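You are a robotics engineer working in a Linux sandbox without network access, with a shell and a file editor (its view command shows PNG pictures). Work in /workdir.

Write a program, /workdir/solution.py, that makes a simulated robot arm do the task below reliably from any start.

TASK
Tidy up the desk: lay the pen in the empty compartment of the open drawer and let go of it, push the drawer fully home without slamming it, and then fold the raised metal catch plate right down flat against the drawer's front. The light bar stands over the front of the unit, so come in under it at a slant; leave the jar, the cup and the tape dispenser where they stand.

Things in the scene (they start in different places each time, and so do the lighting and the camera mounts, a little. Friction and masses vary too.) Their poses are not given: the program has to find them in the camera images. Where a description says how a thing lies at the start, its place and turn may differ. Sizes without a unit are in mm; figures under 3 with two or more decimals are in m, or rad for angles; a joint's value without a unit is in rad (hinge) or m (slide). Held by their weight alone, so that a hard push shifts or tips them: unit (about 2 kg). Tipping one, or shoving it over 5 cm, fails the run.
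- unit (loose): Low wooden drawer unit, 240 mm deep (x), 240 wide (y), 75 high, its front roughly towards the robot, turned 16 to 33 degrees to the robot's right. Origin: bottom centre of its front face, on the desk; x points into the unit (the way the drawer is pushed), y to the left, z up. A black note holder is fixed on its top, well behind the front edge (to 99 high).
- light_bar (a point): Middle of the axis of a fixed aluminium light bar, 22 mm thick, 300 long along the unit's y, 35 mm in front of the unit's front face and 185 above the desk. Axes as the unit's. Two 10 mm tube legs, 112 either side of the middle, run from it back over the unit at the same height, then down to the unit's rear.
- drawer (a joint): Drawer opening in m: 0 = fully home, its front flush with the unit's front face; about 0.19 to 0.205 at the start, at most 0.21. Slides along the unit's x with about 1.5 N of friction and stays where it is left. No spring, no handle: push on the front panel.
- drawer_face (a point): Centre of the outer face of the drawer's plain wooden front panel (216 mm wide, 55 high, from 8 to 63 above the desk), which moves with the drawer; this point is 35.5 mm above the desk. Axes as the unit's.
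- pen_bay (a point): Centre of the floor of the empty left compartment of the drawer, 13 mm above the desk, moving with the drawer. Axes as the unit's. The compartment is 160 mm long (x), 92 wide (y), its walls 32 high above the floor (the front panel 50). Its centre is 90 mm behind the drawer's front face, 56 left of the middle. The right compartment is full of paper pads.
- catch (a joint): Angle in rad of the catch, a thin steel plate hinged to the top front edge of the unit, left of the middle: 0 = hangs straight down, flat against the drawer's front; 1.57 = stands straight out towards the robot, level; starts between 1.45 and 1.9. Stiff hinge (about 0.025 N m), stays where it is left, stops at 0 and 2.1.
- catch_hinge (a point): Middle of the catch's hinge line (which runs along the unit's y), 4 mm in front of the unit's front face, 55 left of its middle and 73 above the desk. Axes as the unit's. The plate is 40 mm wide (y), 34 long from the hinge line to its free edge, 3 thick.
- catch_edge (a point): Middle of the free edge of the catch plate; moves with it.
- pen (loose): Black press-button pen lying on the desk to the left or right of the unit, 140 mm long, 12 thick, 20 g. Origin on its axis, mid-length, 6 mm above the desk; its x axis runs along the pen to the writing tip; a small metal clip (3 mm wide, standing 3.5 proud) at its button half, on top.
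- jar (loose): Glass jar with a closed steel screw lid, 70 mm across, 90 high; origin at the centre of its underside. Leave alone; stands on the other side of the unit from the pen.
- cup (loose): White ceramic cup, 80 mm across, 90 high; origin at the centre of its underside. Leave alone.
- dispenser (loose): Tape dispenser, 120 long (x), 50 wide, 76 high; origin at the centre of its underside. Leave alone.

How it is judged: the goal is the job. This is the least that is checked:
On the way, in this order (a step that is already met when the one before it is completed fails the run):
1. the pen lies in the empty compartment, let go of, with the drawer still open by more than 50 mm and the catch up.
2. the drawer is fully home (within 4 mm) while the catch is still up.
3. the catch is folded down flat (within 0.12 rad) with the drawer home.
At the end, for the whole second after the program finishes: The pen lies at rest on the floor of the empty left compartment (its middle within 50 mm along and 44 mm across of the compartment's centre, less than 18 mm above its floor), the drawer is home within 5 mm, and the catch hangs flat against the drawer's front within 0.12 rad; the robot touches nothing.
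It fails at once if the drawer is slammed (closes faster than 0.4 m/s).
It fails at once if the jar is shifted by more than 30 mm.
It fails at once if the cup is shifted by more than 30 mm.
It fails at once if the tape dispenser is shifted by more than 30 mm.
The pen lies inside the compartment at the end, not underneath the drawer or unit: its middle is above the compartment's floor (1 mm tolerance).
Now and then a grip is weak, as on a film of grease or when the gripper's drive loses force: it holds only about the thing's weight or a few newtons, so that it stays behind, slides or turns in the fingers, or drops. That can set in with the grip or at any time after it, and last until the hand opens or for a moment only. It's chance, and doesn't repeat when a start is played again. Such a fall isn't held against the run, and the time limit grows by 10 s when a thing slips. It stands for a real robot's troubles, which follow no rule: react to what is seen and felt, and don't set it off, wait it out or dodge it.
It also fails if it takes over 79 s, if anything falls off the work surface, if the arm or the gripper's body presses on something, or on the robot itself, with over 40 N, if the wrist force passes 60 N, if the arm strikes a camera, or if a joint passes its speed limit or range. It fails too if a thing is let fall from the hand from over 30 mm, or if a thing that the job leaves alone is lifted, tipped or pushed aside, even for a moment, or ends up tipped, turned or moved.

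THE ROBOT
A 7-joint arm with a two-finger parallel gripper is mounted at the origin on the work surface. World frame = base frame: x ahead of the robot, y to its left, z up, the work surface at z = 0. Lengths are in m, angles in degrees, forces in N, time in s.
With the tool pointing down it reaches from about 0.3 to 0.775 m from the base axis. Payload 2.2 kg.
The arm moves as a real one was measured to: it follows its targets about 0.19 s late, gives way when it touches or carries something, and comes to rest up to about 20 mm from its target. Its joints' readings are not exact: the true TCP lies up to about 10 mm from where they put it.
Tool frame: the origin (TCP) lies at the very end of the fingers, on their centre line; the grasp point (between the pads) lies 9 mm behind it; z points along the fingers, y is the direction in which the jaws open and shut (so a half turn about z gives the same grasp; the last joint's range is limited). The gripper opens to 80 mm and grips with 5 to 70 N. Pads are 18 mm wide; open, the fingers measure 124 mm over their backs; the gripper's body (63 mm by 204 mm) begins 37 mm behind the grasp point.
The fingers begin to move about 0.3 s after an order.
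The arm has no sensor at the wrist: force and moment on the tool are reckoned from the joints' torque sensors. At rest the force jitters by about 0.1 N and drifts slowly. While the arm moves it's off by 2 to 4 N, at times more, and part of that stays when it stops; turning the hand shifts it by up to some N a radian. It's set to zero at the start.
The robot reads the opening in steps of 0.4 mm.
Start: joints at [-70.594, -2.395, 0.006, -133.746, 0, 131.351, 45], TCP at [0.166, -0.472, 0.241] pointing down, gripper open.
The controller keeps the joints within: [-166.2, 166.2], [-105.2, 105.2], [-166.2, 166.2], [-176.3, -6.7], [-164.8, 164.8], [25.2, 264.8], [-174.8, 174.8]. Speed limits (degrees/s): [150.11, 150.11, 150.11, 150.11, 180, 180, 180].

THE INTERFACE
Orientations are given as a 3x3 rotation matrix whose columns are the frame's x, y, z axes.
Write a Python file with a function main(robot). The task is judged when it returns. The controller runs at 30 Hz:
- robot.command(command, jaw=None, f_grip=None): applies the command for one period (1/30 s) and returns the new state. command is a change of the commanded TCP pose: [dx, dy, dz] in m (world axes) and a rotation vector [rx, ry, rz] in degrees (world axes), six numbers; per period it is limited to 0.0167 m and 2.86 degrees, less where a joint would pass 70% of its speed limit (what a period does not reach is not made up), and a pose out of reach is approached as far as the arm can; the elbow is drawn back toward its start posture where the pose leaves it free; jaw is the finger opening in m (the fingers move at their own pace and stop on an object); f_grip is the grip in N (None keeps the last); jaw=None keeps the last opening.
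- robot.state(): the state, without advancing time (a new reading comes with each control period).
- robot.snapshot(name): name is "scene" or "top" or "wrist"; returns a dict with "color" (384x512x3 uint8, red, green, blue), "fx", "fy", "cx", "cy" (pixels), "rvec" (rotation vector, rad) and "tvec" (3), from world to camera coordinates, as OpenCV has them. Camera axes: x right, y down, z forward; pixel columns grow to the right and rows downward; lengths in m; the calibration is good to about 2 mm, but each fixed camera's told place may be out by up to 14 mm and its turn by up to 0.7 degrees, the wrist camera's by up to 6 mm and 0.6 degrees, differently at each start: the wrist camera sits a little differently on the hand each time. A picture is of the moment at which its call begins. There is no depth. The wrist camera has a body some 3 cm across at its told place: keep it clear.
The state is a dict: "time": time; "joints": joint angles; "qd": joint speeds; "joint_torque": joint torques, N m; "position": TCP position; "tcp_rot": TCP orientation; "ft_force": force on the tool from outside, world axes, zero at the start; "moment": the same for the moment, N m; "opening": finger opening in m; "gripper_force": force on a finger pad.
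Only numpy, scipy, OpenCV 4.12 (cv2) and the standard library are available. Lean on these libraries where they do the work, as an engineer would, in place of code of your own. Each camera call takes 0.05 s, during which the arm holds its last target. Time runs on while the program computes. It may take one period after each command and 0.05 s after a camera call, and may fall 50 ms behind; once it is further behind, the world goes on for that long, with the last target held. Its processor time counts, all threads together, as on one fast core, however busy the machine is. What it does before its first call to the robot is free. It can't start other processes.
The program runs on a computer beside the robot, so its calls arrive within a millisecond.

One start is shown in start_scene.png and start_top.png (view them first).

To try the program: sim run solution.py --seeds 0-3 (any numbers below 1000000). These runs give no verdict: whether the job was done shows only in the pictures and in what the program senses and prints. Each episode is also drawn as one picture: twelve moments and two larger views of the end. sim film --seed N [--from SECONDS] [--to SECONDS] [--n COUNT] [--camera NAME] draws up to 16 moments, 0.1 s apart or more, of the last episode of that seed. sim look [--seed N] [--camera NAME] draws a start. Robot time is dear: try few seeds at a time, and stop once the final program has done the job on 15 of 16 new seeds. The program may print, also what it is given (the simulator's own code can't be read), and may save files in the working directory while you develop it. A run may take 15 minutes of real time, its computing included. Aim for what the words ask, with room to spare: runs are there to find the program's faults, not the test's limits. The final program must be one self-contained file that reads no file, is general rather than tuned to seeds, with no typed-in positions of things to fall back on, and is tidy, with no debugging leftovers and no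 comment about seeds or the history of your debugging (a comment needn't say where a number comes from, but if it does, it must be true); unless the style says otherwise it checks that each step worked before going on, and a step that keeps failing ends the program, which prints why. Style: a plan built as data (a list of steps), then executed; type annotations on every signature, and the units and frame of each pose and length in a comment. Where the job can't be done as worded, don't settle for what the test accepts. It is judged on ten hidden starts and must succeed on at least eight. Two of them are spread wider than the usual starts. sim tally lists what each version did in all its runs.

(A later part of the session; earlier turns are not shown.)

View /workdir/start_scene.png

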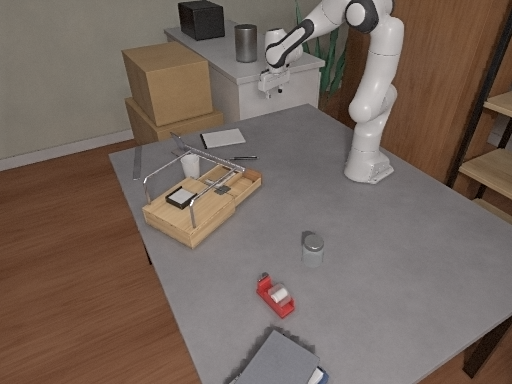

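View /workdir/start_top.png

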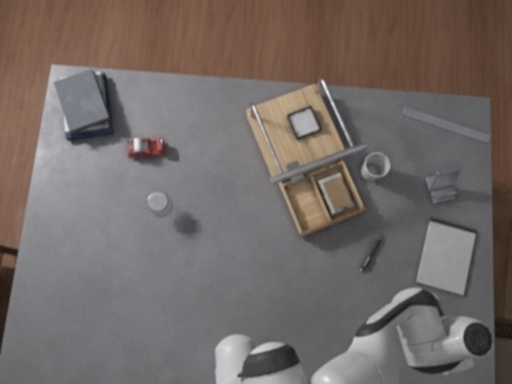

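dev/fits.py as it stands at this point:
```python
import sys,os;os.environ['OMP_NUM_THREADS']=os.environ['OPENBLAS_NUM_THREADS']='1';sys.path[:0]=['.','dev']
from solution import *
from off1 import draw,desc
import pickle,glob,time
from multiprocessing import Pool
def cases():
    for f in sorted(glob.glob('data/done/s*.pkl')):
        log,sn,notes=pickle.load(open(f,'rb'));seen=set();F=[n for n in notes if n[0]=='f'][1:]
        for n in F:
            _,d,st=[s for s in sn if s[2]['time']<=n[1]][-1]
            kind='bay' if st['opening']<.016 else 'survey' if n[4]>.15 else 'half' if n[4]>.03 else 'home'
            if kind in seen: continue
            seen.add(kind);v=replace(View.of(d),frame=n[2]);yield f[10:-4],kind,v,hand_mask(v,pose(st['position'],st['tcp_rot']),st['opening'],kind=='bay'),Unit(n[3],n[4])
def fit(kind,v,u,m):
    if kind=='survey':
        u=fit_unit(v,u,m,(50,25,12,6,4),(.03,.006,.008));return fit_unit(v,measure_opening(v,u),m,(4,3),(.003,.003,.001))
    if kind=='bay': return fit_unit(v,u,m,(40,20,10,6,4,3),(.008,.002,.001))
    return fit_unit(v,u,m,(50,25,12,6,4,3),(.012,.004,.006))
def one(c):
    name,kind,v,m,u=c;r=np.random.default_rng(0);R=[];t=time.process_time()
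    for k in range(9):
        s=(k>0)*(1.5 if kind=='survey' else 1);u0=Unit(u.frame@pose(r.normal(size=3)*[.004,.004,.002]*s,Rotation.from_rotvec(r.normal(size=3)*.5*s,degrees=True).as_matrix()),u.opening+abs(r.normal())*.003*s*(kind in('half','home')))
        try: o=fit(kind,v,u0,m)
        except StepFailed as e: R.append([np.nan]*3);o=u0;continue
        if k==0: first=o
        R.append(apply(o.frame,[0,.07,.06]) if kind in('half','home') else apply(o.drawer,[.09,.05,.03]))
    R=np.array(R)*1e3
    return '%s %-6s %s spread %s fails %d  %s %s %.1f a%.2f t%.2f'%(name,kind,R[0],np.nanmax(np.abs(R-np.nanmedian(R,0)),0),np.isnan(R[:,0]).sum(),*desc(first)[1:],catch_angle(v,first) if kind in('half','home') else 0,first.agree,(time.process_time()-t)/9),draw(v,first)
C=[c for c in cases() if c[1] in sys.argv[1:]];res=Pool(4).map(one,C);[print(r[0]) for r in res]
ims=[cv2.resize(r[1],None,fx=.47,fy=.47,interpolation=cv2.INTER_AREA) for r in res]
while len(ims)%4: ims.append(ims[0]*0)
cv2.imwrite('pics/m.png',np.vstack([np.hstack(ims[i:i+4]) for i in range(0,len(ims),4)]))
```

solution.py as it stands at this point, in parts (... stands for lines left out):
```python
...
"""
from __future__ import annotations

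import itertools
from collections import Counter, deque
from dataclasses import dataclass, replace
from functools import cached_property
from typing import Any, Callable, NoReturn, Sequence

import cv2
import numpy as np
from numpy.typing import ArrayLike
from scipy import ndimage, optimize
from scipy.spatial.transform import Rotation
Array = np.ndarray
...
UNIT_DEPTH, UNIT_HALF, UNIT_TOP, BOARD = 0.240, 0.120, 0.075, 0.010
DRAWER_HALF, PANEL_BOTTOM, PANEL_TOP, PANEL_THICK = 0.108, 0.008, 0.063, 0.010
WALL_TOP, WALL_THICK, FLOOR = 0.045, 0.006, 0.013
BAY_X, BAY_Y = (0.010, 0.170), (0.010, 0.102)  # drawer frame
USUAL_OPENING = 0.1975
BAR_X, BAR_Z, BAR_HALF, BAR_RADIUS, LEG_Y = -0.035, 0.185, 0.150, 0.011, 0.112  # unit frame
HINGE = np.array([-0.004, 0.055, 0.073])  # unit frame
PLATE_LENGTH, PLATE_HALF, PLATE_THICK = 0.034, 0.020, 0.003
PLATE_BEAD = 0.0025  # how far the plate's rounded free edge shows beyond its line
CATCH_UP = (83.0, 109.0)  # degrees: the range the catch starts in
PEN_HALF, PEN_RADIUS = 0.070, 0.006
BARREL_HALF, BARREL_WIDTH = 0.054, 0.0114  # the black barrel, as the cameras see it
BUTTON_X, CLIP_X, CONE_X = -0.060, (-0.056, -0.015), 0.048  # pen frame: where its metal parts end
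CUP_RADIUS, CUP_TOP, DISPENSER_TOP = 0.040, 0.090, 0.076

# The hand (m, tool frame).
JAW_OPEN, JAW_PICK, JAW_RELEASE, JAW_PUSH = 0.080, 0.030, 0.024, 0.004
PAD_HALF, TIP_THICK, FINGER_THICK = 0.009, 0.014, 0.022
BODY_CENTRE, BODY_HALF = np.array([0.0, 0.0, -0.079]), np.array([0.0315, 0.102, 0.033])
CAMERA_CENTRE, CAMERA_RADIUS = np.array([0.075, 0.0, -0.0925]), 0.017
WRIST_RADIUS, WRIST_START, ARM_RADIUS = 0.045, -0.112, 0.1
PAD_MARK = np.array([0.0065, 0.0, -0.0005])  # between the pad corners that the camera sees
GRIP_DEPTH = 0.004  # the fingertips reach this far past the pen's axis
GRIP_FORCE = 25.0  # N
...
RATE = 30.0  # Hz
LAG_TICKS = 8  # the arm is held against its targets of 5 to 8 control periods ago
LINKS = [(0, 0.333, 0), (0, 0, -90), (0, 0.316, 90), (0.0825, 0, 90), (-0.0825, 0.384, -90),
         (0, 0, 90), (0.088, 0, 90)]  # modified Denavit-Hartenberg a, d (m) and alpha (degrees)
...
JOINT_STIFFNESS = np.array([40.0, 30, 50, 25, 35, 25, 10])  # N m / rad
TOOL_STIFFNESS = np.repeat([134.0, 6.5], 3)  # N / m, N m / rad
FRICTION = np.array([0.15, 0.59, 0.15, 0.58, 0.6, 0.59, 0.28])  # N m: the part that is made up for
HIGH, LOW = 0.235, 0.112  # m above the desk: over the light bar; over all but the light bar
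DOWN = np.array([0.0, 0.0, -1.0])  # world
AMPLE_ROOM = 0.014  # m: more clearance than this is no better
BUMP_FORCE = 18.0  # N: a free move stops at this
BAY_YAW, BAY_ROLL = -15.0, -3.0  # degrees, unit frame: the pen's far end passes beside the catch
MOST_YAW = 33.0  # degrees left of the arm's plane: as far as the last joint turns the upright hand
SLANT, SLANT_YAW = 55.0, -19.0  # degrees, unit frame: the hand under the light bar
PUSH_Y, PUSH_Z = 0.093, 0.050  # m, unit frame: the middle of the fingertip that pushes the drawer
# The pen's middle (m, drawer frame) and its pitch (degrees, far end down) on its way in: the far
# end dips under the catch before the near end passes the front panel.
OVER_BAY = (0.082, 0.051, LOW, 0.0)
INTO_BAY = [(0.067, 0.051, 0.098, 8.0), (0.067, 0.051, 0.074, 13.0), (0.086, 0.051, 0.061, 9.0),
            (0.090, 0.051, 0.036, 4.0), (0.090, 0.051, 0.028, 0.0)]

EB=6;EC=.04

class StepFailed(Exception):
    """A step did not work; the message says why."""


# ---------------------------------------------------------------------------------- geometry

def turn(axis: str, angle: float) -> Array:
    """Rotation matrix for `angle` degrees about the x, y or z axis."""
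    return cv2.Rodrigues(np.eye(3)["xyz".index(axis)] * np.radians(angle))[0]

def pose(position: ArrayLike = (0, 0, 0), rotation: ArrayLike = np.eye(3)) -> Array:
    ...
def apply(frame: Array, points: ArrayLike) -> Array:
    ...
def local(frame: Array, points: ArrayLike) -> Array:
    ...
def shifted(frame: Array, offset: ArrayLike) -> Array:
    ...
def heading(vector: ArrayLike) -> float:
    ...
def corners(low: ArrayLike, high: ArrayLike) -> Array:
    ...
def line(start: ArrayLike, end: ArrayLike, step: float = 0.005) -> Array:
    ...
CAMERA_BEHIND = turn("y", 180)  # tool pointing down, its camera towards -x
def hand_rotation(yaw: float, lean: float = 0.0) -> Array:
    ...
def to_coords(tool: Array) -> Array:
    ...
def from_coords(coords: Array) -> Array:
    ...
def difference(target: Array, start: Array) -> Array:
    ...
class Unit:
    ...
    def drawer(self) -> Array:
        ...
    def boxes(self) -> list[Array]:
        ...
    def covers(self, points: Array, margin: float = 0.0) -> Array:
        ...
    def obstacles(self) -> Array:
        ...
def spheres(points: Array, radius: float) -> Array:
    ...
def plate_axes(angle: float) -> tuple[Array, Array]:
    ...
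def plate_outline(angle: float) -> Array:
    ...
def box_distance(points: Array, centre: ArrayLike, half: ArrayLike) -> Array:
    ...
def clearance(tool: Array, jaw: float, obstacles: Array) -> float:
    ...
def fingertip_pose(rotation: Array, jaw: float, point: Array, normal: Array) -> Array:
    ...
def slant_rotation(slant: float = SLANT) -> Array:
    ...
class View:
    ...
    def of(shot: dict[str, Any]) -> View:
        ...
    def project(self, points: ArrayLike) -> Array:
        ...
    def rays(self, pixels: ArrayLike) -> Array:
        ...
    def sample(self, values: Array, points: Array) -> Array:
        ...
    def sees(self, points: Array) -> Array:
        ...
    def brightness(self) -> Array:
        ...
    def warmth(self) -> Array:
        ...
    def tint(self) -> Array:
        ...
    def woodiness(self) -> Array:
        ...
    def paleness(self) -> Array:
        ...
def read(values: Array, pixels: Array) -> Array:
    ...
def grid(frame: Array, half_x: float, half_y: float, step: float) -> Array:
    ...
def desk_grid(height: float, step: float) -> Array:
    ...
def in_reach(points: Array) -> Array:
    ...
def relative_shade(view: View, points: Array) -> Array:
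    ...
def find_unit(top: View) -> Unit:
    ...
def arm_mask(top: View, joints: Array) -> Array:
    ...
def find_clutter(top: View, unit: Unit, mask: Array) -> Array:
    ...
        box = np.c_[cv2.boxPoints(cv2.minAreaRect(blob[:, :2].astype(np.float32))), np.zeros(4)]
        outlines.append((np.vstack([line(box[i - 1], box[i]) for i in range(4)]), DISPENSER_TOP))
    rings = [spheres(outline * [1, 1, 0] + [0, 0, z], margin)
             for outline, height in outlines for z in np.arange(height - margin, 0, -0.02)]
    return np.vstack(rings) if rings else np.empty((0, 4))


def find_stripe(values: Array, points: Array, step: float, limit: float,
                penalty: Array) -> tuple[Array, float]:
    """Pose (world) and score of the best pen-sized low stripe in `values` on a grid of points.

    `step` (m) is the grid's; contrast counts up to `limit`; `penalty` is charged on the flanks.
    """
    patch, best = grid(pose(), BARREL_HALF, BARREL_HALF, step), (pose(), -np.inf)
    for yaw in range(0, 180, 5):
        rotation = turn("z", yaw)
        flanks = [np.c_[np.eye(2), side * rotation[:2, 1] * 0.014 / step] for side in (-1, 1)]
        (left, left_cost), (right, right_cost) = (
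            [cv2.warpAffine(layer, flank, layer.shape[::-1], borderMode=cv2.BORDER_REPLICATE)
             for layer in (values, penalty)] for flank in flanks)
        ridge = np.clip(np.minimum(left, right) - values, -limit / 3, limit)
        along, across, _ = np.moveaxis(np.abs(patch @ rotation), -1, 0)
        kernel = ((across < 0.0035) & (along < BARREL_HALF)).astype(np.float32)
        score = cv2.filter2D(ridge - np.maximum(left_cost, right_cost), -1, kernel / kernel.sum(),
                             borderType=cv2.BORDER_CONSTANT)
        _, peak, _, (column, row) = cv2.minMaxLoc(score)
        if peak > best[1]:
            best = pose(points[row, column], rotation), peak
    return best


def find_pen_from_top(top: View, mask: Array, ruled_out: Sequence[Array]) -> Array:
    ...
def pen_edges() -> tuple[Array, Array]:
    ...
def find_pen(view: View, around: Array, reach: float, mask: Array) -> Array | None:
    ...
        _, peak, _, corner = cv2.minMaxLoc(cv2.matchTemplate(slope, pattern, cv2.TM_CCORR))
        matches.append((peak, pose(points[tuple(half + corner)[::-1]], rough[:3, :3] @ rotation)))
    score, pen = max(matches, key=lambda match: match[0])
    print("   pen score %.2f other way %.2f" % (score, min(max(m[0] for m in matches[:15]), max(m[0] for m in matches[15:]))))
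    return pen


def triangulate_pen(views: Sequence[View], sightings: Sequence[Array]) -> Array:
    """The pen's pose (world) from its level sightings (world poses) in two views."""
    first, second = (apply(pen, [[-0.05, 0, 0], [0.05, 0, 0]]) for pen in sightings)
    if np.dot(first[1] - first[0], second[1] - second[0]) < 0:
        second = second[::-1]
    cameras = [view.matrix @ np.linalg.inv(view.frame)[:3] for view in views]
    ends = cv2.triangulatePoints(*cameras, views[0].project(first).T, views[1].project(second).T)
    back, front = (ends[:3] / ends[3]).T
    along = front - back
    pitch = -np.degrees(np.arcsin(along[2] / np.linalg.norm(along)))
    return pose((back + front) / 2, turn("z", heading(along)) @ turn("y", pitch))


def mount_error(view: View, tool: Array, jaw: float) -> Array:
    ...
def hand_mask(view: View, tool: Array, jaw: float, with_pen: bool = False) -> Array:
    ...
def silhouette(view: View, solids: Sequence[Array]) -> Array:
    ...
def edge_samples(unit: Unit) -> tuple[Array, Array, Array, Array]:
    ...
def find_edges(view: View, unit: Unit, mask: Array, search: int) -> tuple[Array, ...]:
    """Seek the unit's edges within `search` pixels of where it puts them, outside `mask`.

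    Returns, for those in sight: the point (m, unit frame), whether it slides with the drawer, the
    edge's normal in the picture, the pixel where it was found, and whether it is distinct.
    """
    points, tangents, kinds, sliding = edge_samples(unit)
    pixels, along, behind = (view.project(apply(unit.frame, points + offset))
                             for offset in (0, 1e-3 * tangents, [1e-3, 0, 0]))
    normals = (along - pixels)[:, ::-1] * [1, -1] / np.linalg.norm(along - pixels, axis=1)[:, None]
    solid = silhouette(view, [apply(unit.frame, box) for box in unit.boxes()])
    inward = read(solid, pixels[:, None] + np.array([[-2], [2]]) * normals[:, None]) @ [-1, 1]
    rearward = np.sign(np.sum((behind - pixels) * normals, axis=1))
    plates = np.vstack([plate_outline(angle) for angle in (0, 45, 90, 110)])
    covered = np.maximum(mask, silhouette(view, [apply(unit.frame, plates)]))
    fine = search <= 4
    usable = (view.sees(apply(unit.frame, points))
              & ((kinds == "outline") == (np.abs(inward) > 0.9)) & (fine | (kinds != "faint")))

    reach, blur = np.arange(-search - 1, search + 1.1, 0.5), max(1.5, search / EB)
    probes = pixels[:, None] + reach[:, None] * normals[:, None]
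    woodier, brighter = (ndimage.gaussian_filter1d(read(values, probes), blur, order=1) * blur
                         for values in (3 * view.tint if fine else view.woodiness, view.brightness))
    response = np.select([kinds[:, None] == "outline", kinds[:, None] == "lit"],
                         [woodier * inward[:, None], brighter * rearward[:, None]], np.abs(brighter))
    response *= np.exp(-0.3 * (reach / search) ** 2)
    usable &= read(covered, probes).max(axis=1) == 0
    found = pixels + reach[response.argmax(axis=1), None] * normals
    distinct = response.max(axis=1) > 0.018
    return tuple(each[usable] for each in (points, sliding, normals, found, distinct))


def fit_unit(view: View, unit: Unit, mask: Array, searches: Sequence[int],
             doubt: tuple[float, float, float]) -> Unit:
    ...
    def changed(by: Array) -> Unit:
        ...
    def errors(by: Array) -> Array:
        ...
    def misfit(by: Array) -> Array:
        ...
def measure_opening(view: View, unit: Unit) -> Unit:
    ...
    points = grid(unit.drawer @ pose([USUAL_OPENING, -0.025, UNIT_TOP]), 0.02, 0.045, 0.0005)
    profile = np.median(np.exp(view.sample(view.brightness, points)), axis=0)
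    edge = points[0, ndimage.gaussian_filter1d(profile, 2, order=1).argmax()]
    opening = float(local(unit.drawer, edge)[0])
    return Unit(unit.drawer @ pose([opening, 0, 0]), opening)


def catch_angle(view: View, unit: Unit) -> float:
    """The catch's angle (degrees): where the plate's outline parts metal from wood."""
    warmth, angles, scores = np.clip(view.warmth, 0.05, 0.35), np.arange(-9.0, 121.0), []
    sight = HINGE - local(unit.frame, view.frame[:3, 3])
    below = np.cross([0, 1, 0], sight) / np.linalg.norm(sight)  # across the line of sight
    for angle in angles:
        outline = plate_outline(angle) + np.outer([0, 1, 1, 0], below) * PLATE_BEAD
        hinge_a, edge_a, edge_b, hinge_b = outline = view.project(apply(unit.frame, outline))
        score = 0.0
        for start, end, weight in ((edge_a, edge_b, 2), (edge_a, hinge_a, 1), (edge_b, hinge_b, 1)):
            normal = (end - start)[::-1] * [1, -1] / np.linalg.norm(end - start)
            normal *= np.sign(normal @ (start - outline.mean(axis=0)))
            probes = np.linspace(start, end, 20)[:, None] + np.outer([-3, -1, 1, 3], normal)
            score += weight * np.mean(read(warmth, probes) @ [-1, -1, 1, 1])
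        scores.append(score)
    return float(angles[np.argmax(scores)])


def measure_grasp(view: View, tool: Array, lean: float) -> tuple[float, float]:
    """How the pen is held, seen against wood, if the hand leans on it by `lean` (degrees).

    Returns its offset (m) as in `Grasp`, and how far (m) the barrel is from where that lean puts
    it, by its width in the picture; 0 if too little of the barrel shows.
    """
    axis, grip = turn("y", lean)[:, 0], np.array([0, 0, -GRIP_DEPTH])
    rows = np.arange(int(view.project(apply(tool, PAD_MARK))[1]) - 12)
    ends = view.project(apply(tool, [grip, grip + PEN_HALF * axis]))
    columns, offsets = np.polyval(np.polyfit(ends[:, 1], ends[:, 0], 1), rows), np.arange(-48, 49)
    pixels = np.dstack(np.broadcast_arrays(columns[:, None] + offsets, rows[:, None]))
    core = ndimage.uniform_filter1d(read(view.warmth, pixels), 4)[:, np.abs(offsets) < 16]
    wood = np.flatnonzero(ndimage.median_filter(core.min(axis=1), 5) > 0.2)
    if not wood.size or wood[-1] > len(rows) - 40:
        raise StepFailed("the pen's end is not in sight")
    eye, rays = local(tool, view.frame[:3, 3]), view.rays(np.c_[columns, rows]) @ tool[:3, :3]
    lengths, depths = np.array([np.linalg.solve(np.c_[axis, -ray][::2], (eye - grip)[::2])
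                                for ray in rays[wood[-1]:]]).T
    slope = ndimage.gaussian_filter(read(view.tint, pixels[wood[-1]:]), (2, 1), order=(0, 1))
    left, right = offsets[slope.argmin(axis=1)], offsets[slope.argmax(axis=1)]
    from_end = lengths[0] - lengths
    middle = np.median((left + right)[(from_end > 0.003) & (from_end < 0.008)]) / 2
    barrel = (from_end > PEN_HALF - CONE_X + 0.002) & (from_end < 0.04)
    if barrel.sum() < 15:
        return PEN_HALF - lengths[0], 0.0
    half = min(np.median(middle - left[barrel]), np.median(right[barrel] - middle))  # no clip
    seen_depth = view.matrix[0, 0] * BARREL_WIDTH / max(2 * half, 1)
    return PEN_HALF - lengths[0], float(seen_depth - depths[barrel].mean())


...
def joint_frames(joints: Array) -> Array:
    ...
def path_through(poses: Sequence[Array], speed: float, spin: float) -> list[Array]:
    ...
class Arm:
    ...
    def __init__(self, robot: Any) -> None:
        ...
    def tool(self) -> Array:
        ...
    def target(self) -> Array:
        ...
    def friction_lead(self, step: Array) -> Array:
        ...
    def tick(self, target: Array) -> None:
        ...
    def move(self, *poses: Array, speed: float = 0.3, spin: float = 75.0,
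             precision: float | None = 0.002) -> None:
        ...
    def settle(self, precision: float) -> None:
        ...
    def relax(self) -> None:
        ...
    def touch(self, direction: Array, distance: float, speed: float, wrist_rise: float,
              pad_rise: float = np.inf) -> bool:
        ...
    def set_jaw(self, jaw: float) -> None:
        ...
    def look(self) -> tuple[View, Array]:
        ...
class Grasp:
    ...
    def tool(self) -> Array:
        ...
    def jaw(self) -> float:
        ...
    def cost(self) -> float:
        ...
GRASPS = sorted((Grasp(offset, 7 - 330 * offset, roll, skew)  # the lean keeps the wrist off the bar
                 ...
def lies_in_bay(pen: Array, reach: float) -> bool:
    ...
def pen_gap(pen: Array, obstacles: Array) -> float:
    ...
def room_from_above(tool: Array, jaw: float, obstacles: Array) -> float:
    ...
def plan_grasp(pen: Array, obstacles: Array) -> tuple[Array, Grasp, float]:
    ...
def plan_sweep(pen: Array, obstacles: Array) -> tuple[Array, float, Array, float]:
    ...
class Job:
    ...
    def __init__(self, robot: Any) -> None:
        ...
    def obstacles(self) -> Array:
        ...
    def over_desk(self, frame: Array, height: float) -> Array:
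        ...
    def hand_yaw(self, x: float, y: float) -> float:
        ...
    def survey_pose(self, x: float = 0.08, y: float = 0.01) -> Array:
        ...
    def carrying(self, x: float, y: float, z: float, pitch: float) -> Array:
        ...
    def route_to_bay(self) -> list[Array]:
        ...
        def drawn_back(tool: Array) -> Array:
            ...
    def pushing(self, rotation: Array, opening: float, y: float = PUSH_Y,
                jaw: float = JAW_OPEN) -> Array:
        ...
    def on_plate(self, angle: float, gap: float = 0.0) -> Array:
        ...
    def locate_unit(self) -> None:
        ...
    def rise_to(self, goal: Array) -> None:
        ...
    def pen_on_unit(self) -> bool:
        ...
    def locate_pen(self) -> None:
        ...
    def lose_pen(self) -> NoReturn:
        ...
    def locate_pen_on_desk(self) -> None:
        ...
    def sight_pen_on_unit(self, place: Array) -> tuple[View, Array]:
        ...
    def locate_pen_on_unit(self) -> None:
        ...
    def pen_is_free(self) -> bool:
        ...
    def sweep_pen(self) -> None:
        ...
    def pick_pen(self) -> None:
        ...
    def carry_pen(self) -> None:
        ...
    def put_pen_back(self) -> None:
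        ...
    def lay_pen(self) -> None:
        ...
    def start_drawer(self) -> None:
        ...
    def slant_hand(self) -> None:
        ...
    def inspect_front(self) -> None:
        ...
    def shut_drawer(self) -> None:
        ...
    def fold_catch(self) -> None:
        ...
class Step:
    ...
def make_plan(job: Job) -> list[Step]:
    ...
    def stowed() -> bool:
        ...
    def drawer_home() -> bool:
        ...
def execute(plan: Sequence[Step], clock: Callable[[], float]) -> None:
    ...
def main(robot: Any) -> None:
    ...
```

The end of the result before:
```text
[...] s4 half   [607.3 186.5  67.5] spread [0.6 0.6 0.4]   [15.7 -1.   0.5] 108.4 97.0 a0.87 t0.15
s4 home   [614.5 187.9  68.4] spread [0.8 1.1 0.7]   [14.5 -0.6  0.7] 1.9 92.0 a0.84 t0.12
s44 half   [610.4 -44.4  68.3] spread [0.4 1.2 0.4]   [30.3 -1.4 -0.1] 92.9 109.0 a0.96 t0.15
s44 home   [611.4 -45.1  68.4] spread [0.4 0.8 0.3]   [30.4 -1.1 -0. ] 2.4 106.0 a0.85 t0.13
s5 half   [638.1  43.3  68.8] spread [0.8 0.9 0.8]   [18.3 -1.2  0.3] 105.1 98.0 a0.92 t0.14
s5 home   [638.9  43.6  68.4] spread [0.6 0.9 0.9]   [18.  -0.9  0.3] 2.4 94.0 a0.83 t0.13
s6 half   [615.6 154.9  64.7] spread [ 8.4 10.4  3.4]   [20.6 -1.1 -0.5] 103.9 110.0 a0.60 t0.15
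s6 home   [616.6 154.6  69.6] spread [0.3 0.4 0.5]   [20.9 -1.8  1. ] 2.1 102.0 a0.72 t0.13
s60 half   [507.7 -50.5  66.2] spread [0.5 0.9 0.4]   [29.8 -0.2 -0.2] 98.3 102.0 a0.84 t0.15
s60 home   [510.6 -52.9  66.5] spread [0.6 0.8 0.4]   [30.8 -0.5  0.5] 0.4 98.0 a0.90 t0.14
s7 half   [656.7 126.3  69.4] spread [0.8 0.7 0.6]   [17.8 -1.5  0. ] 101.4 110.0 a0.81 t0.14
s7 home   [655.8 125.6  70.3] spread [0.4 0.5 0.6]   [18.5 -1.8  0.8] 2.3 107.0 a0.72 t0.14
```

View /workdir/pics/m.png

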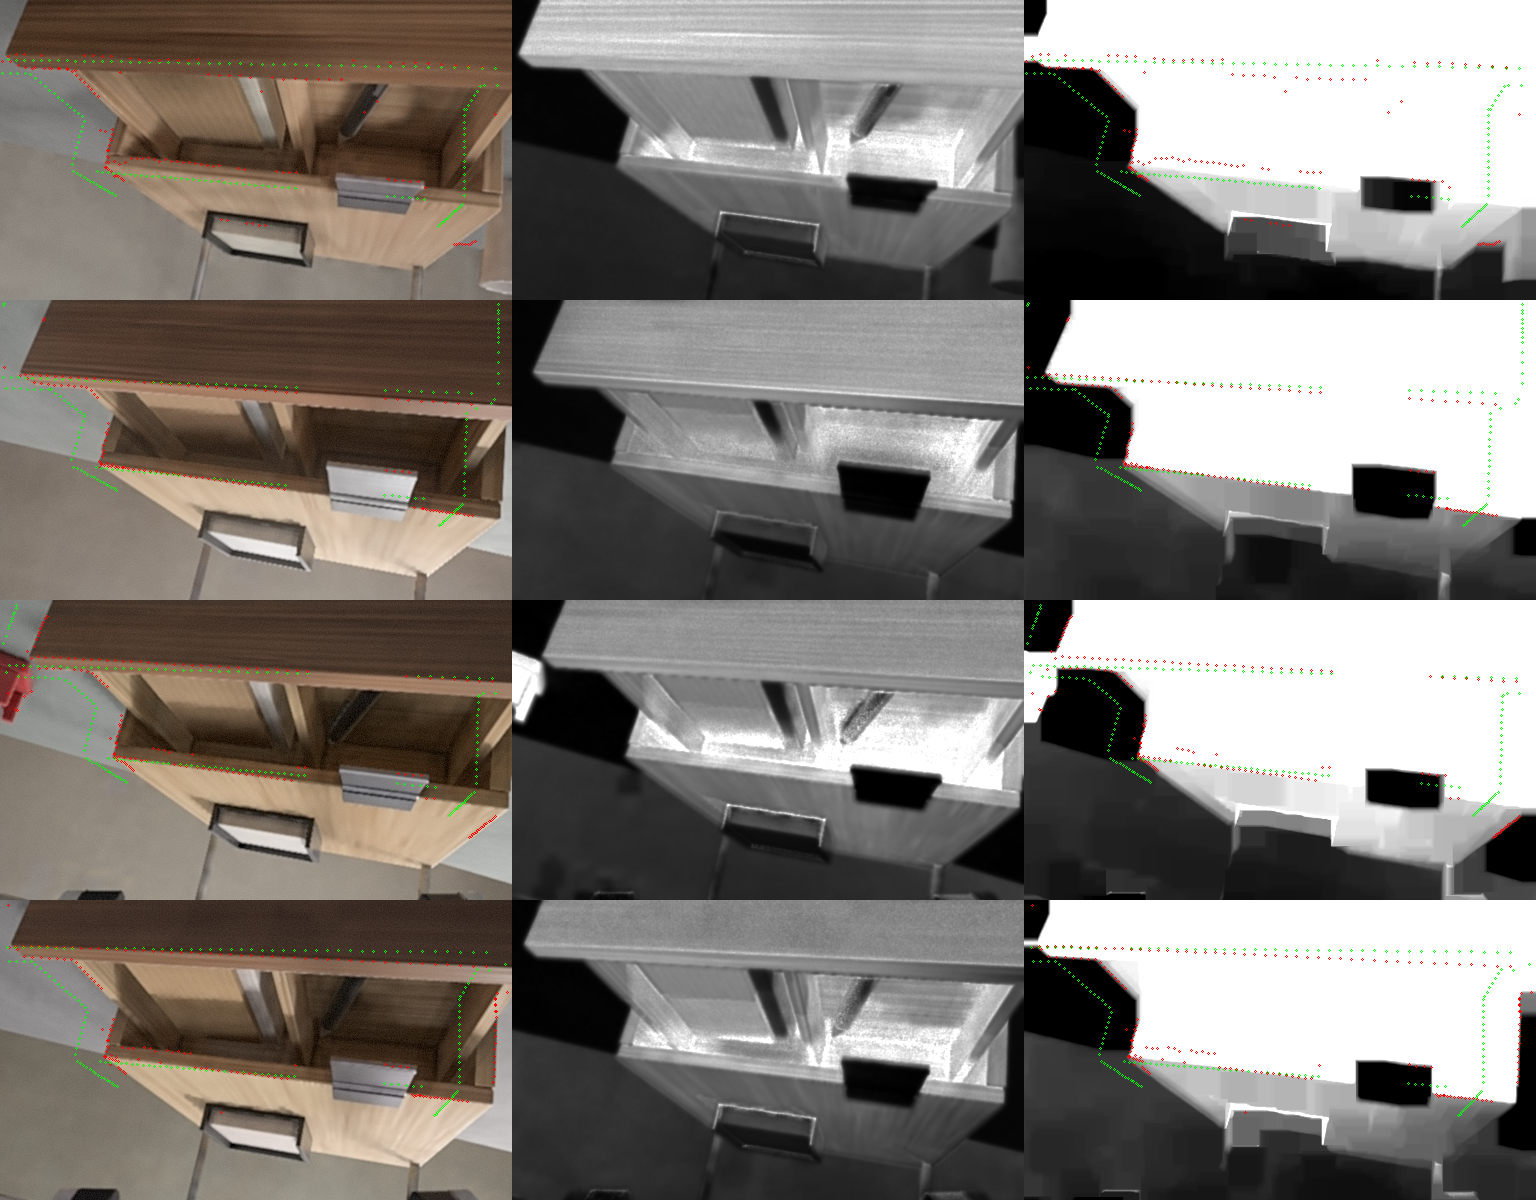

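```bash
cd /workdir && python3 - <<'E'
import sys;sys.path[:0]=['.','dev']
from solution import *
import pickle
np.set_printoptions(precision=0,suppress=True,linewidth=170)
log,sn,notes=pickle.load(open('data/done/s6.pkl','rb'));n=[n for n in notes if n[0]=='f' and n[6]<.15][0]
_,d,st=[s for s in sn if s[2]['time']<=n[1]][-1];v=replace(View.of(d),frame=n[2]);M=np.linalg.inv(pose(st['position'],st['tcp_rot']))@v.frame
for op,sl,p in ((.09,55,(-.112,.02,.15)),(.09,43,(-.13,.05,.14)),(.09,43,(-.135,.05,.16)),(.09,38,(-.135,.05,.16)),(.09,38,(-.14,.06,.17)),(.09,35,(-.14,.06,.18)),(0,55,(-.112,.04,.15)),(0,55,(-.1,.06,.13)),(0,48,(-.1,.06,.15)),(0,45,(-.09,.06,.15))):
    w=View(v.image,v.matrix,pose(p,slant_rotation(sl))@M)
    P=[[-op,-.108,.063],[-op,.108,.063],[-op,-.108,.008],[-op,.108,.008],[0,-.12,.075],[0,.12,.075]]
    e=w.frame[:3,3];print(op,sl,p,w.project(P).ravel(),'elev',round(np.degrees(np.arctan2(e[2]-.039,-e[0]))))
E
```

```text
0.09 55 (-0.112, 0.02, 0.15) [ 28.  80. 589.  99.  62. -21. 581. -41. 107. 169. 520. 207.] elev 24
0.09 43 (-0.13, 0.05, 0.14) [ -2. 148. 446. 179.  41.  69. 440.  77.  64. 233. 428. 275.] elev 25
0.09 43 (-0.135, 0.05, 0.16) [ 21. 123. 441. 145.  59.  51. 436.  54.  78. 210. 426. 246.] elev 29
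0.09 38 (-0.135, 0.05, 0.16) [ 19. 139. 431. 162.  60.  72. 424.  79.  70. 231. 418. 266.] elev 30
0.09 38 (-0.14, 0.06, 0.17) [ 17. 131. 405. 150.  56.  67. 401.  73.  67. 221. 399. 253.] elev 32
0.09 35 (-0.14, 0.06, 0.18) [ 23. 129. 398. 146.  62.  70. 394.  76.  67. 222. 394. 252.] elev 34
0 55 (-0.112, 0.04, 0.15) [101. 151. 452. 179. 121.  78. 456.  88.  81. 166. 477. 203.] elev 24
0 55 (-0.1, 0.06, 0.13) [ 56. 171. 414. 206.  79.  94. 420. 108.  34. 187. 438. 232.] elev 21
0 48 (-0.1, 0.06, 0.15) [ 60. 167. 405. 196.  86.  98. 408. 111.  38. 182. 429. 220.] elev 28
0 45 (-0.09, 0.06, 0.15) [ 48. 171. 403. 200.  78. 102. 404. 115.  24. 186. 428. 224.] elev 31
```

```bash
cd /workdir && python3 - <<'E'
s=open('solution.py').read()
def rep(a,b,n=1):
    global s
    assert s.count(a)==n,(s.count(a),a)
    s=s.replace(a,b)
def between(a,b,new):
    global s
    i=s.index(a);j=s.index(b,i);s=s[:i]+new+s[j:]
rep("max(1.5, search / EB)","max(1.5, search / 6)");rep("\nEB=6;EC=.04\n\nclass StepFailed","\n\nclass StepFailed")
between('def catch_angle(','def measure_grasp','''def catch_angle(view: View, unit: Unit) -> float:
    """The catch's angle (degrees): where the plate's outline best parts metal from wood.

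    Two angles put the free edge equally low in the picture; its width tells them apart.
    """
    angles, scores = np.arange(-9.0, 121.0), []
    sight = HINGE - local(unit.frame, view.frame[:3, 3])
    below = np.cross([0, 1, 0], sight) / np.linalg.norm(sight)  # across the line of sight
    outward = np.repeat([[0, -1, 0], below, [0, 1, 0]], 12, axis=0)[:, None]
    probes = outward * np.array([[-1.5], [-0.5], [0.5], [1.5]]) * 0.001
    for angle in angles:
        outline = plate_outline(angle) + np.outer([0, 1, 1, 0], below) * PLATE_BEAD
        rim = np.concatenate(np.linspace(outline[:-1], outline[1:], 14, axis=1)[:, 1:-1])
        points = rim[:, None] + probes + outward * [0, PW, 0]
        scores.append(max(np.mean(np.clip(view.sample(
            view.warmth, apply(unit.frame, points + [0, shift, 0])), 0.05, 0.45) @ [-1, -1, 1, 1])
            for shift in np.arange(-0.002, 0.0021, 0.0005)))
    view.__dict__["sc"] = np.array(scores)
    return float(angles[np.argmax(scores)])


''')
rep("\n\nclass StepFailed","\nPW=0\n\nclass StepFailed")
open('solution.py','w').write(s)
E
cat > dev/cat.py <<'E'
import sys;sys.path[:0]=['.','dev']
import solution
from solution import *
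import pickle,glob,time
for f in sorted(glob.glob('data/done/s*.pkl')):
    log,sn,notes=pickle.load(open(f,'rb'))
    for n in [n for n in notes if n[0]=='f' and n[4]<.15][:3]:
        _,d,st=[s for s in sn if s[2]['time']<=n[1]][-1];v=replace(View.of(d),frame=n[2]);u=fit_unit(v,Unit(n[3],n[4]),np.zeros((384,512),np.float32),(50,25,12,6,4,3),(.012,.004,.006));o=''
        for solution.PW in (0,.0005,.001):
            t=time.process_time();a=catch_angle(v,u);A=np.arange(-9,121);far=np.abs(A-a)>25;o+=' | %4.0f %.2f alt %4.0f %.2f'%(a,v.sc.max(),A[far][v.sc[far].argmax()],v.sc[far].max())
        print(f[10:-4],'%5.1f'%(u.opening*1e3),o,round(time.process_time()-t,2))
E
python3 dev/cat.py
```

```text
s15  92.2  |   89 0.33 alt  115 0.20 |   89 0.33 alt  115 0.24 |   89 0.35 alt  115 0.26 0.09
s15   2.2  |   87 0.20 alt  114 0.09 |   87 0.18 alt  114 0.08 |   87 0.18 alt  114 0.09 0.08
s15   3.1  |   45 0.48 alt    3 0.41 |    3 0.48 alt   45 0.46 |    2 0.51 alt   45 0.41 0.06
s4 108.4  |   96 0.39 alt   70 0.09 |   97 0.47 alt   71 0.09 |   97 0.54 alt   71 0.10 0.08
s4   1.9  |   92 0.32 alt  118 0.22 |   92 0.35 alt  118 0.21 |   92 0.41 alt  118 0.18 0.07
s4   2.1  |   51 0.45 alt    3 0.37 |    3 0.45 alt   51 0.42 |    2 0.47 alt   51 0.37 0.07
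s44  92.9  |  109 0.27 alt   83 0.01 |  109 0.28 alt   83 0.01 |  109 0.28 alt   83 0.01 0.08
s44   2.4  |  107 0.26 alt   81 0.03 |  107 0.26 alt   81 0.03 |  107 0.25 alt   81 0.03 0.09
s44   2.0  |   48 0.52 alt    3 0.49 |    2 0.57 alt   48 0.48 |    2 0.58 alt   48 0.42 0.08
s5 105.1  |   97 0.40 alt   71 0.09 |   98 0.47 alt   72 0.10 |   97 0.54 alt   71 0.10 0.08
s5   2.4  |   93 0.34 alt  119 0.22 |   93 0.32 alt  119 0.20 |   93 0.28 alt  119 0.16 0.08
s5   2.1  |   53 0.51 alt    2 0.49 |    1 0.56 alt   53 0.47 |    1 0.58 alt   53 0.42 0.08
s6 103.9  |  110 0.30 alt   84 0.01 |  110 0.35 alt   84 0.02 |  110 0.39 alt   84 0.02 0.08
s6   2.1  |  101 0.36 alt   75 0.04 |  101 0.39 alt   75 0.04 |  101 0.45 alt   74 0.05 0.08
s6   2.0  |    1 0.55 alt   51 0.51 |    1 0.61 alt   51 0.44 |    0 0.60 alt   51 0.39 0.08
s60  98.3  |  101 0.29 alt   75 0.06 |  101 0.25 alt   73 0.06 |  101 0.21 alt   75 0.06 0.05
s60   0.4  |   97 0.39 alt   71 0.09 |   97 0.40 alt   71 0.09 |   97 0.38 alt   71 0.08 0.08
s60   0.7  |   52 0.54 alt    2 0.47 |    2 0.57 alt   52 0.50 |    1 0.61 alt   52 0.44 0.08
s7 101.4  |  111 0.27 alt   27 0.01 |  111 0.29 alt   24 0.01 |  111 0.32 alt   85 0.01 0.09
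s7   2.3  |  107 0.32 alt   70 0.05 |  107 0.33 alt   69 0.05 |  107 0.34 alt   69 0.05 0.08
s7   2.5  |   49 0.47 alt    4 0.41 |    3 0.49 alt   49 0.43 |    3 0.51 alt   49 0.37 0.08
```

```bash
cd /workdir && python3 - <<'E'
s=open('solution.py').read()
def rep(a,b,n=1):
    global s
    assert s.count(a)==n,(s.count(a),a)
    s=s.replace(a,b)
def between(a,b,new):
    global s
    i=s.index(a);j=s.index(b,i);s=s[:i]+new+s[j:]
rep("\nPW=0\n\nclass StepFailed","\n\nclass StepFailed")
rep("PLATE_BEAD = 0.0025  # how far the plate's rounded free edge shows beyond its line\n","PLATE_SHOWS = (0.001, 0.0028)  # how far the plate shows beyond its sides and its free edge\n")
between("    outward = np.repeat([[0, -1, 0]","def measure_grasp",'''    outward = np.repeat([[0, -1, 0], below, [0, 1, 0]], 12, axis=0)[:, None]
    probes = outward * (np.array([[-1.5], [-0.5], [0.5], [1.5]]) * 0.001 + [0, PLATE_SHOWS[0], 0])
    probes = np.vstack([probes + [0, shift, 0] for shift in np.linspace(-0.002, 0.002, 9)])
    for angle in angles:
        outline = plate_outline(angle) + np.outer([0, 1, 1, 0], below) * PLATE_SHOWS[1]
        rim = np.concatenate(np.linspace(outline[:-1], outline[1:], 14, axis=1)[:, 1:-1])
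        warmth = view.sample(view.warmth, apply(unit.frame, np.tile(rim, (9, 1))[:, None] + probes))
        scores.append((np.clip(warmth, 0.05, 0.45) @ [-1, -1, 1, 1]).reshape(9, -1).sum(1).max())
    return float(angles[np.argmax(scores)])


''')
# stripes as a generator
between("def find_stripe(","def triangulate_pen",'''def find_stripes(values: Array, points: Array, step: float, limit: float,
                 penalty: Array) -> Iterator[tuple[Array, float]]:
    """Poses (world) and scores of pen-sized low stripes in `values` on a grid, the best first.

    `step` (m) is the grid's; contrast counts up to `limit`; `penalty` is charged on the flanks.
    """
    patch, yaws, scores = grid(pose(), BARREL_HALF, BARREL_HALF, step), range(0, 180, 5), []
    for yaw in yaws:
        rotation = turn("z", yaw)
        flanks = [np.c_[np.eye(2), side * rotation[:2, 1] * 0.014 / step] for side in (-1, 1)]
        (left, left_cost), (right, right_cost) = (
            [cv2.warpAffine(layer, flank, layer.shape[::-1], borderMode=cv2.BORDER_REPLICATE)
             for layer in (values, penalty)] for flank in flanks)
        ridge = np.clip(np.minimum(left, right) - values, -limit / 3, limit)
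        along, across, _ = np.moveaxis(np.abs(patch @ rotation), -1, 0)
        kernel = ((across < 0.0035) & (along < BARREL_HALF)).astype(np.float32)
        scores.append(cv2.filter2D(ridge - np.maximum(left_cost, right_cost), -1,
                                   kernel / kernel.sum(), borderType=cv2.BORDER_CONSTANT))
    best, best_yaw = np.max(scores, axis=0), np.argmax(scores, axis=0)
    while best.max() > limit / 4:
        cell = np.unravel_index(best.argmax(), best.shape)
        stripe = pose(points[cell], turn("z", yaws[best_yaw[cell]]))
        yield stripe, float(best[cell])
        best[np.all(np.abs(local(stripe, points)) < [0.08, 0.015, 1], axis=-1)] = 0


def find_pen_from_top(top: View, mask: Array, ruled_out: Sequence[Array]) -> Array:
    """Rough pose (world) of the pen on the desk, outside `mask` and `ruled_out` (m, world)."""
    step = 0.003
    points = desk_grid(PEN_RADIUS, step)
    shade, warmth = relative_shade(top, points), top.sample(top.warmth, points)
    penalty = (2 * np.clip(cv2.blur(shade, (5, 5)) - 0.12, 0, 0.3)
               + 2 * np.clip(warmth - np.median(warmth) - 0.12, 0, 0.2)
               + top.sample(mask, points) + ~in_reach(points))
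    penalty = cv2.dilate(penalty.astype(np.float32), np.ones((3, 3)))
    for pen, _ in find_stripes(shade, points, step, 0.3, penalty):
        if all(np.linalg.norm(pen[:3, 3] - place) > 0.06 for place in ruled_out):
            return pen
    raise StepFailed("the top camera does not see the pen")


def pen_edges() -> tuple[Array, Array]:
    """Points (m, pen frame) on the pen's edges, and for each two weighted directions (x, y).

    The first leads to the edge's paler side, the second to its warmer side if it lies on wood.
    """
    radius, clip_top, button = BARREL_WIDTH / 2, PEN_RADIUS + 0.003, 0.003
    arc = np.array([turn("x", angle)[:, 2] for angle in range(-60, 61, 5)]) * radius
    edges = [(arc + [CONE_X, 0, 0], (1, 0), (0, 0)), (arc + [BUTTON_X, 0, 0], (-1, 0), (0, 0))]
    for side, clip_end in zip((1, -1), CLIP_X):
        lines = [((BUTTON_X, radius, 0), (CONE_X, radius, 0), (0, 1), (0, 0.5)),
                 ((CONE_X, radius, 0), (PEN_HALF, 0, 0), (0, 0), (0.1, 0.4)),
                 ((-PEN_HALF, button, 0), (BUTTON_X, button, 0), (0, 0), (0, 0.3)),
                 ((-PEN_HALF, 0, 0), (-PEN_HALF, button, 0), (0, 0), (-0.2, 0)),
                 ((clip_end, -0.002, clip_top), (clip_end, 0.002, clip_top), (0.4 * side, 0), (0, 0)),
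                 ((CLIP_X[0], 0.0015, clip_top), (CLIP_X[1], 0.0015, clip_top), (0, -0.3), (0, 0))]
        edges += [(line(a, b, 0.0005) * [1, side, 1], *np.multiply(ways, [1, side]))
                  for a, b, *ways in lines]
    return (np.vstack([points for points, *_ in edges]),
            np.vstack([np.tile(ways, (len(points), 1, 1)) / len(points) for points, *ways in edges]))


def match_pen(view: View, rough: Array) -> tuple[float, Array]:
    """How well the pen's edges can be matched near a rough level pose, and where (world)."""
    step, half = 0.0005, np.array([160, 36])  # the pattern's half size in steps
    points = grid(rough, 0.108, 0.03, step)
    slopes = []
    for values, faint in ((view.paleness, 0.05), (view.warmth, 0.025)):
        strip = view.sample(values, points)
        slope = np.dstack([ndimage.gaussian_filter(strip, 1.3, axis) for axis in ((0, 1), (1, 0))])
        slopes.append(slope / (np.linalg.norm(slope, axis=2, keepdims=True) + faint))
    slopes = np.dstack(slopes)
    eye, (marks, ways), matches = local(rough, view.frame[:3, 3]), pen_edges(), []
    for yaw in np.add.outer([0, 180], np.arange(-6, 7, 1.2)).ravel():
        rotation = turn("z", yaw)
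        rays = marks @ rotation.T - eye
        cells = np.round((eye - rays * eye[2] / rays[:, 2:])[:, :2] / step + half).astype(int)
        pattern = np.zeros((*(2 * half[::-1] + 1), 4), np.float32)
        np.add.at(pattern, tuple(np.clip(cells, 0, 2 * half).T[::-1]),
                  (ways @ rotation[:2, :2].T).reshape(-1, 4))
        _, peak, _, corner = cv2.minMaxLoc(cv2.matchTemplate(slopes, pattern, cv2.TM_CCORR))
        matches.append((peak, pose(points[tuple(half + corner)[::-1]], rough[:3, :3] @ rotation)))
    print("   pen score %.2f / %.2f" % (max(m[0] for m in matches[:11]), max(m[0] for m in matches[11:])), end=" ")
    return max(matches, key=lambda match: match[0])


def find_pen(view: View, around: Array, reach: float, mask: Array) -> Array | None:
    """Pose (world) of the pen in a wrist picture, or None; its x axis points to the tip.

    It is sought within `reach` (m) of `around` (m, world) and taken to lie level at that height;
    `mask` marks the pixels to ignore. Dark stripes give the candidates, shadows among them; the
    pen is the one that has its edges and is not the colour of wood.
    """
    step = 0.002
    points = grid(pose(around), reach, reach, step)
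    penalty = np.maximum(view.sample(mask, points), ~view.sees(points)) * np.float32(0.5)
    pale = view.sample(cv2.blur(view.paleness, (3, 3)), points)
    for rough, sc in itertools.islice(find_stripes(pale, points, step, 0.6, penalty), 4):
        score, pen = match_pen(view, rough)
        warmth = np.median(view.sample(view.warmth, grid(pen, 0.045, 0.003, 0.001)))
        print("stripe %.2f warmth %.2f" % (sc, warmth), (pen[:2, 3] * 1e3).round())
        if score > TH and warmth < 0.3:
            return pen
    return None


''')
rep("\n\nclass StepFailed","\nTH=2\n\nclass StepFailed")
rep("Callable, NoReturn","Callable, Iterator, NoReturn")
open('solution.py','w').write(s)
E
cat > dev/pens2.py <<'E'
import sys;sys.path[:0]=['.','dev']
import solution
from solution import *
import pickle,glob,time
solution.TH=9
for f in sys.argv[1:]:
    log,sn,notes=pickle.load(open(f,'rb'))
    W=[(View.of(d),pose(s['position'],s['tcp_rot']),s['opening'],s['time']) for n,d,s in sn if n=='wrist'];m=mount_error(*W[0][:3])
    F=[n for n in notes if n[0]=='f'];z=F[1][5][2,3]
    for v,T,j,t in W[1:]:
        if j<.016 or T[2,2]>-.9: continue
        v=replace(v,frame=shifted(v.frame,T[:3,:3]@m));U=[Unit(n[5],n[6]) for n in F if n[1]<t+.6][-1];bay=U.covers(T[:3,3])
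        c=apply(U.drawer,[.09,.05,.019]) if bay else np.r_[T[:2,3],z+.006]
        if bay: v=replace(v,frame=np.linalg.inv(U.drawer)@v.frame);c=local(U.drawer,c);T=np.linalg.inv(U.drawer)@T
        print(f[10:-4],round(t,1),'bay' if bay else 'desk');t0=time.process_time();find_pen(v,c,.17 if T[2,3]>.2 else .09,hand_mask(v,T,j))
print(time.process_time()-t0)
E
python3 dev/pens2.py data/done/s*.pkl | tr -d '\n' | sed 's/pen score//g; s/stripe/s/g; s/warmth/w/g; s/  */ /g; s/\(s[0-9]\+a\? [0-9]\)/\n\1/g'; python3 dev/cat.py 2>&1 | head -0
```

```text

s15 4.3 bay 1.69 / 1.82 s 0.56 w 0.38 [120. 96.] 1.31 / 1.34 s 0.39 w 0.04 [ 95. -13.] 1.45 / 1.90 s 0.34 w 0.36 [167. -58.] 0.98 / 1.51 s 0.23 w 0.42 [214. -24.]
s15 6.5 desk 1.36 / 1.35 s 0.35 w 0.04 [538. -97.] 1.60 / 2.34 s 0.27 w 0.02 [ 430. -224.] 1.17 / 1.34 s 0.22 w 0.03 [439. -98.] 2.29 / 2.00 s 0.21 w 0.13 [ 559. -173.]
s15 8.6 bay 1.83 / 1.69 s 0.54 w 0.41 [71. 95.] 1.39 / 1.39 s 0.40 w 0.43 [131. 100.] 1.25 / 1.45 s 0.39 w 0.04 [ 94. -12.] 1.63 / 1.72 s 0.35 w 0.36 [166. -57.]
s15 10.4 bay 1.81 / 1.80 s 0.39 w 0.39 [71. 96.] 1.52 / 1.82 s 0.33 w 0.20 [122. -10.] 1.18 / 0.96 s 0.31 w 0.36 [166. -50.] 1.41 / 1.56 s 0.26 w 0.38 [120. 96.]
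s4 4.7 bay 1.58 / 1.33 s 0.59 w 0.06 [ 60. 147.] 1.67 / 1.76 s 0.54 w 0.38 [ 79. -92.] 1.52 / 1.68 s 0.53 w 0.05 [ 96. -19.] 1.64 / 1.60 s 0.40 w 0.02 [-5. 26.]
s4 8.3 desk 2.64 / 2.06 s 0.51 w 0.02 [462. 218.] 1.56 / 1.17 s 0.29 w 0.19 [517. 47.] 1.18 / 1.19 s 0.16 w 0.44 [457. 148.]
s4 13.1 desk 1.83 / 1.58 s 0.57 w 0.03 [459. 222.] 0.77 / 0.73 s 0.25 w 0.07 [502. 221.] 1.20 / 1.32 s 0.17 w -0.01 [411. 156.] 0.59 / 1.05 s 0.17 w -0.02 [389. 216.]
s4 28.8 bay 1.69 / 1.69 s 0.56 w 0.36 [ 73. -93.] 3.27 / 3.24 s 0.56 w 0.06 [82. 52.] 1.43 / 1.42 s 0.54 w 0.36 [71. -7.] 1.87 / 1.84 s 0.41 w 0.00 [-9. 23.]
s44 4.6 bay 1.67 / 1.58 s 0.54 w 0.39 [ 76. -94.] 1.67 / 1.91 s 0.45 w 0.03 [ 93. -14.] 1.53 / 1.31 s 0.30 w 0.45 [161. 61.] 2.02 / 2.34 s 0.24 w 0.07 [ 33. -58.]
s44 7.7 desk 2.51 / 3.21 s 0.55 w 0.01 [527. 245.] 1.59 / 0.95 s 0.19 w -0.01 [572. 300.]
s44 9.6 desk 2.39 / 2.92 s 0.58 w 0.01 [522. 248.]
s44 27.2 bay 1.65 / 1.72 s 0.54 w 0.38 [108. -96.] 3.42 / 3.46 s 0.53 w 0.04 [102. 45.] 1.41 / 1.86 s 0.46 w 0.03 [ 94. -17.] 1.25 / 1.37 s 0.28 w 0.52 [167. -60.]
s5 4.4 bay 1.83 / 1.63 s 0.59 w 0.08 [ 88. -13.] 1.83 / 1.57 s 0.56 w 0.46 [72. 94.] 1.61 / 1.65 s 0.51 w 0.25 [ 94. -88.] 1.39 / 1.25 s 0.35 w 0.43 [117. 94.]
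s5 6.7 desk 2.99 / 2.51 s 0.58 w 0.03 [523. 153.] 1.62 / 1.49 s 0.22 w 0.02 [573. 47.] 1.26 / 0.92 s 0.19 w 0.01 [596. 172.] 1.36 / 1.23 s 0.17 w 0.03 [494. 18.]
s5 8.8 desk 2.82 / 2.36 s 0.59 w 0.03 [521. 158.] 1.39 / 0.67 s 0.21 w 0.03 [564. 169.] 0.81 / 1.56 s 0.15 w 0.01 [452. 141.]
s5 24.8 bay 3.49 / 3.53 s 0.60 w 0.07 [92. 46.] 1.65 / 1.38 s 0.59 w 0.45 [72. 95.] 1.59 / 1.55 s 0.56 w 0.10 [ 85. -12.] 1.41 / 1.52 s 0.39 w 0.40 [104. -94.]
s5a 4.4 bay 1.92 / 1.81 s 0.56 w 0.46 [72. 94.] 1.73 / 1.74 s 0.56 w 0.46 [59. -4.] 1.62 / 1.67 s 0.49 w 0.26 [ 94. -87.] 1.33 / 1.33 s 0.33 w 0.39 [174. 88.]
s5a 6.8 desk 2.97 / 2.47 s 0.58 w 0.03 [523. 153.] 1.61 / 1.48 s 0.22 w 0.02 [572. 47.] 1.25 / 0.73 s 0.18 w 0.03 [569. 164.] 1.35 / 1.22 s 0.17 w 0.02 [495. 19.]
s5a 8.6 desk 2.51 / 2.28 s 0.60 w 0.03 [520. 158.]
s6 4.8 bay 1.56 / 1.74 s 0.55 w 0.40 [ 85. -92.] 1.30 / 1.62 s 0.45 w 0.12 [ 94. -18.] 1.60 / 1.65 s 0.30 w 0.41 [17. 59.] 1.17 / 1.25 s 0.22 w 0.46 [121. 93.]
s6 7.0 desk 2.52 / 3.16 s 0.56 w 0.04 [ 432. -273.] 0.94 / 1.14 s 0.21 w 0.02 [ 435. -325.]
s6 9.0 desk 2.00 / 2.93 s 0.56 w 0.04 [ 435. -268.] 0.71 / 1.01 s 0.20 w 0.03 [ 438. -322.]
s6 25.0 bay 1.65 / 1.73 s 0.58 w 0.34 [ 85. -93.] 3.19 / 4.73 s 0.57 w 0.11 [90. 47.] 1.22 / 1.34 s 0.40 w 0.11 [ 93. -17.] 1.62 / 1.42 s 0.22 w 0.40 [17. 72.]
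s60 4.4 bay 1.61 / 1.68 s 0.50 w 0.23 [ 93. -87.] 1.73 / 1.99 s 0.39 w 0.06 [ 92. -14.] 1.06 / 1.01 s 0.34 w 0.52 [164. 26.] 1.67 / 1.45 s 0.29 w 0.43 [70. 95.]
s60 7.8 desk 2.29 / 2.73 s 0.59 w 0.02 [503. 355.] 1.47 / 0.84 s 0.19 w -0.01 [572. 376.] 0.86 / 1.06 s 0.17 w 0.00 [448. 340.]
s60 9.7 desk 2.16 / 2.26 s 0.59 w 0.02 [500. 360.] 1.41 / 0.86 s 0.20 w -0.00 [568. 378.]
s60 27.5 bay 3.73 / 3.54 s 0.60 w 0.05 [91. 41.] 1.40 / 1.44 s 0.47 w 0.31 [ 94. -89.] 1.28 / 1.73 s 0.42 w 0.07 [ 94. -21.] 1.33 / 1.29 s 0.29 w 0.68 [167. 68.]
s7 4.8 bay 1.69 / 1.84 s 0.58 w 0.31 [ 76. -93.] 1.63 / 2.04 s 0.50 w 0.03 [ 93. -14.] 1.61 / 1.64 s 0.31 w -0.00 [-10. -35.] 1.59 / 1.84 s 0.26 w 0.04 [ 34. -58.]
s7 7.3 desk 2.74 / 3.15 s 0.50 w 0.02 [ 464. -333.] 1.67 / 1.11 s 0.18 w -0.02 [ 469. -262.] 0.66 / 1.03 s 0.15 w -0.01 [ 458. -403.]
s7 9.2 desk 2.35 / 3.09 s 0.50 w 0.02 [ 466. -328.] 0.64 / 1.06 s 0.15 w -0.00 [ 461. -392.]
s7 25.6 bay 1.63 / 1.67 s 0.59 w 0.45 [ 74. -95.] 3.35 / 4.34 s 0.57 w 0.07 [90. 48.] 1.43 / 1.62 s 0.50 w 0.03 [ 94. -16.] 1.72 / 1.71 s 0.34 w -0.00 [ -8. -23.]1.036124504
```

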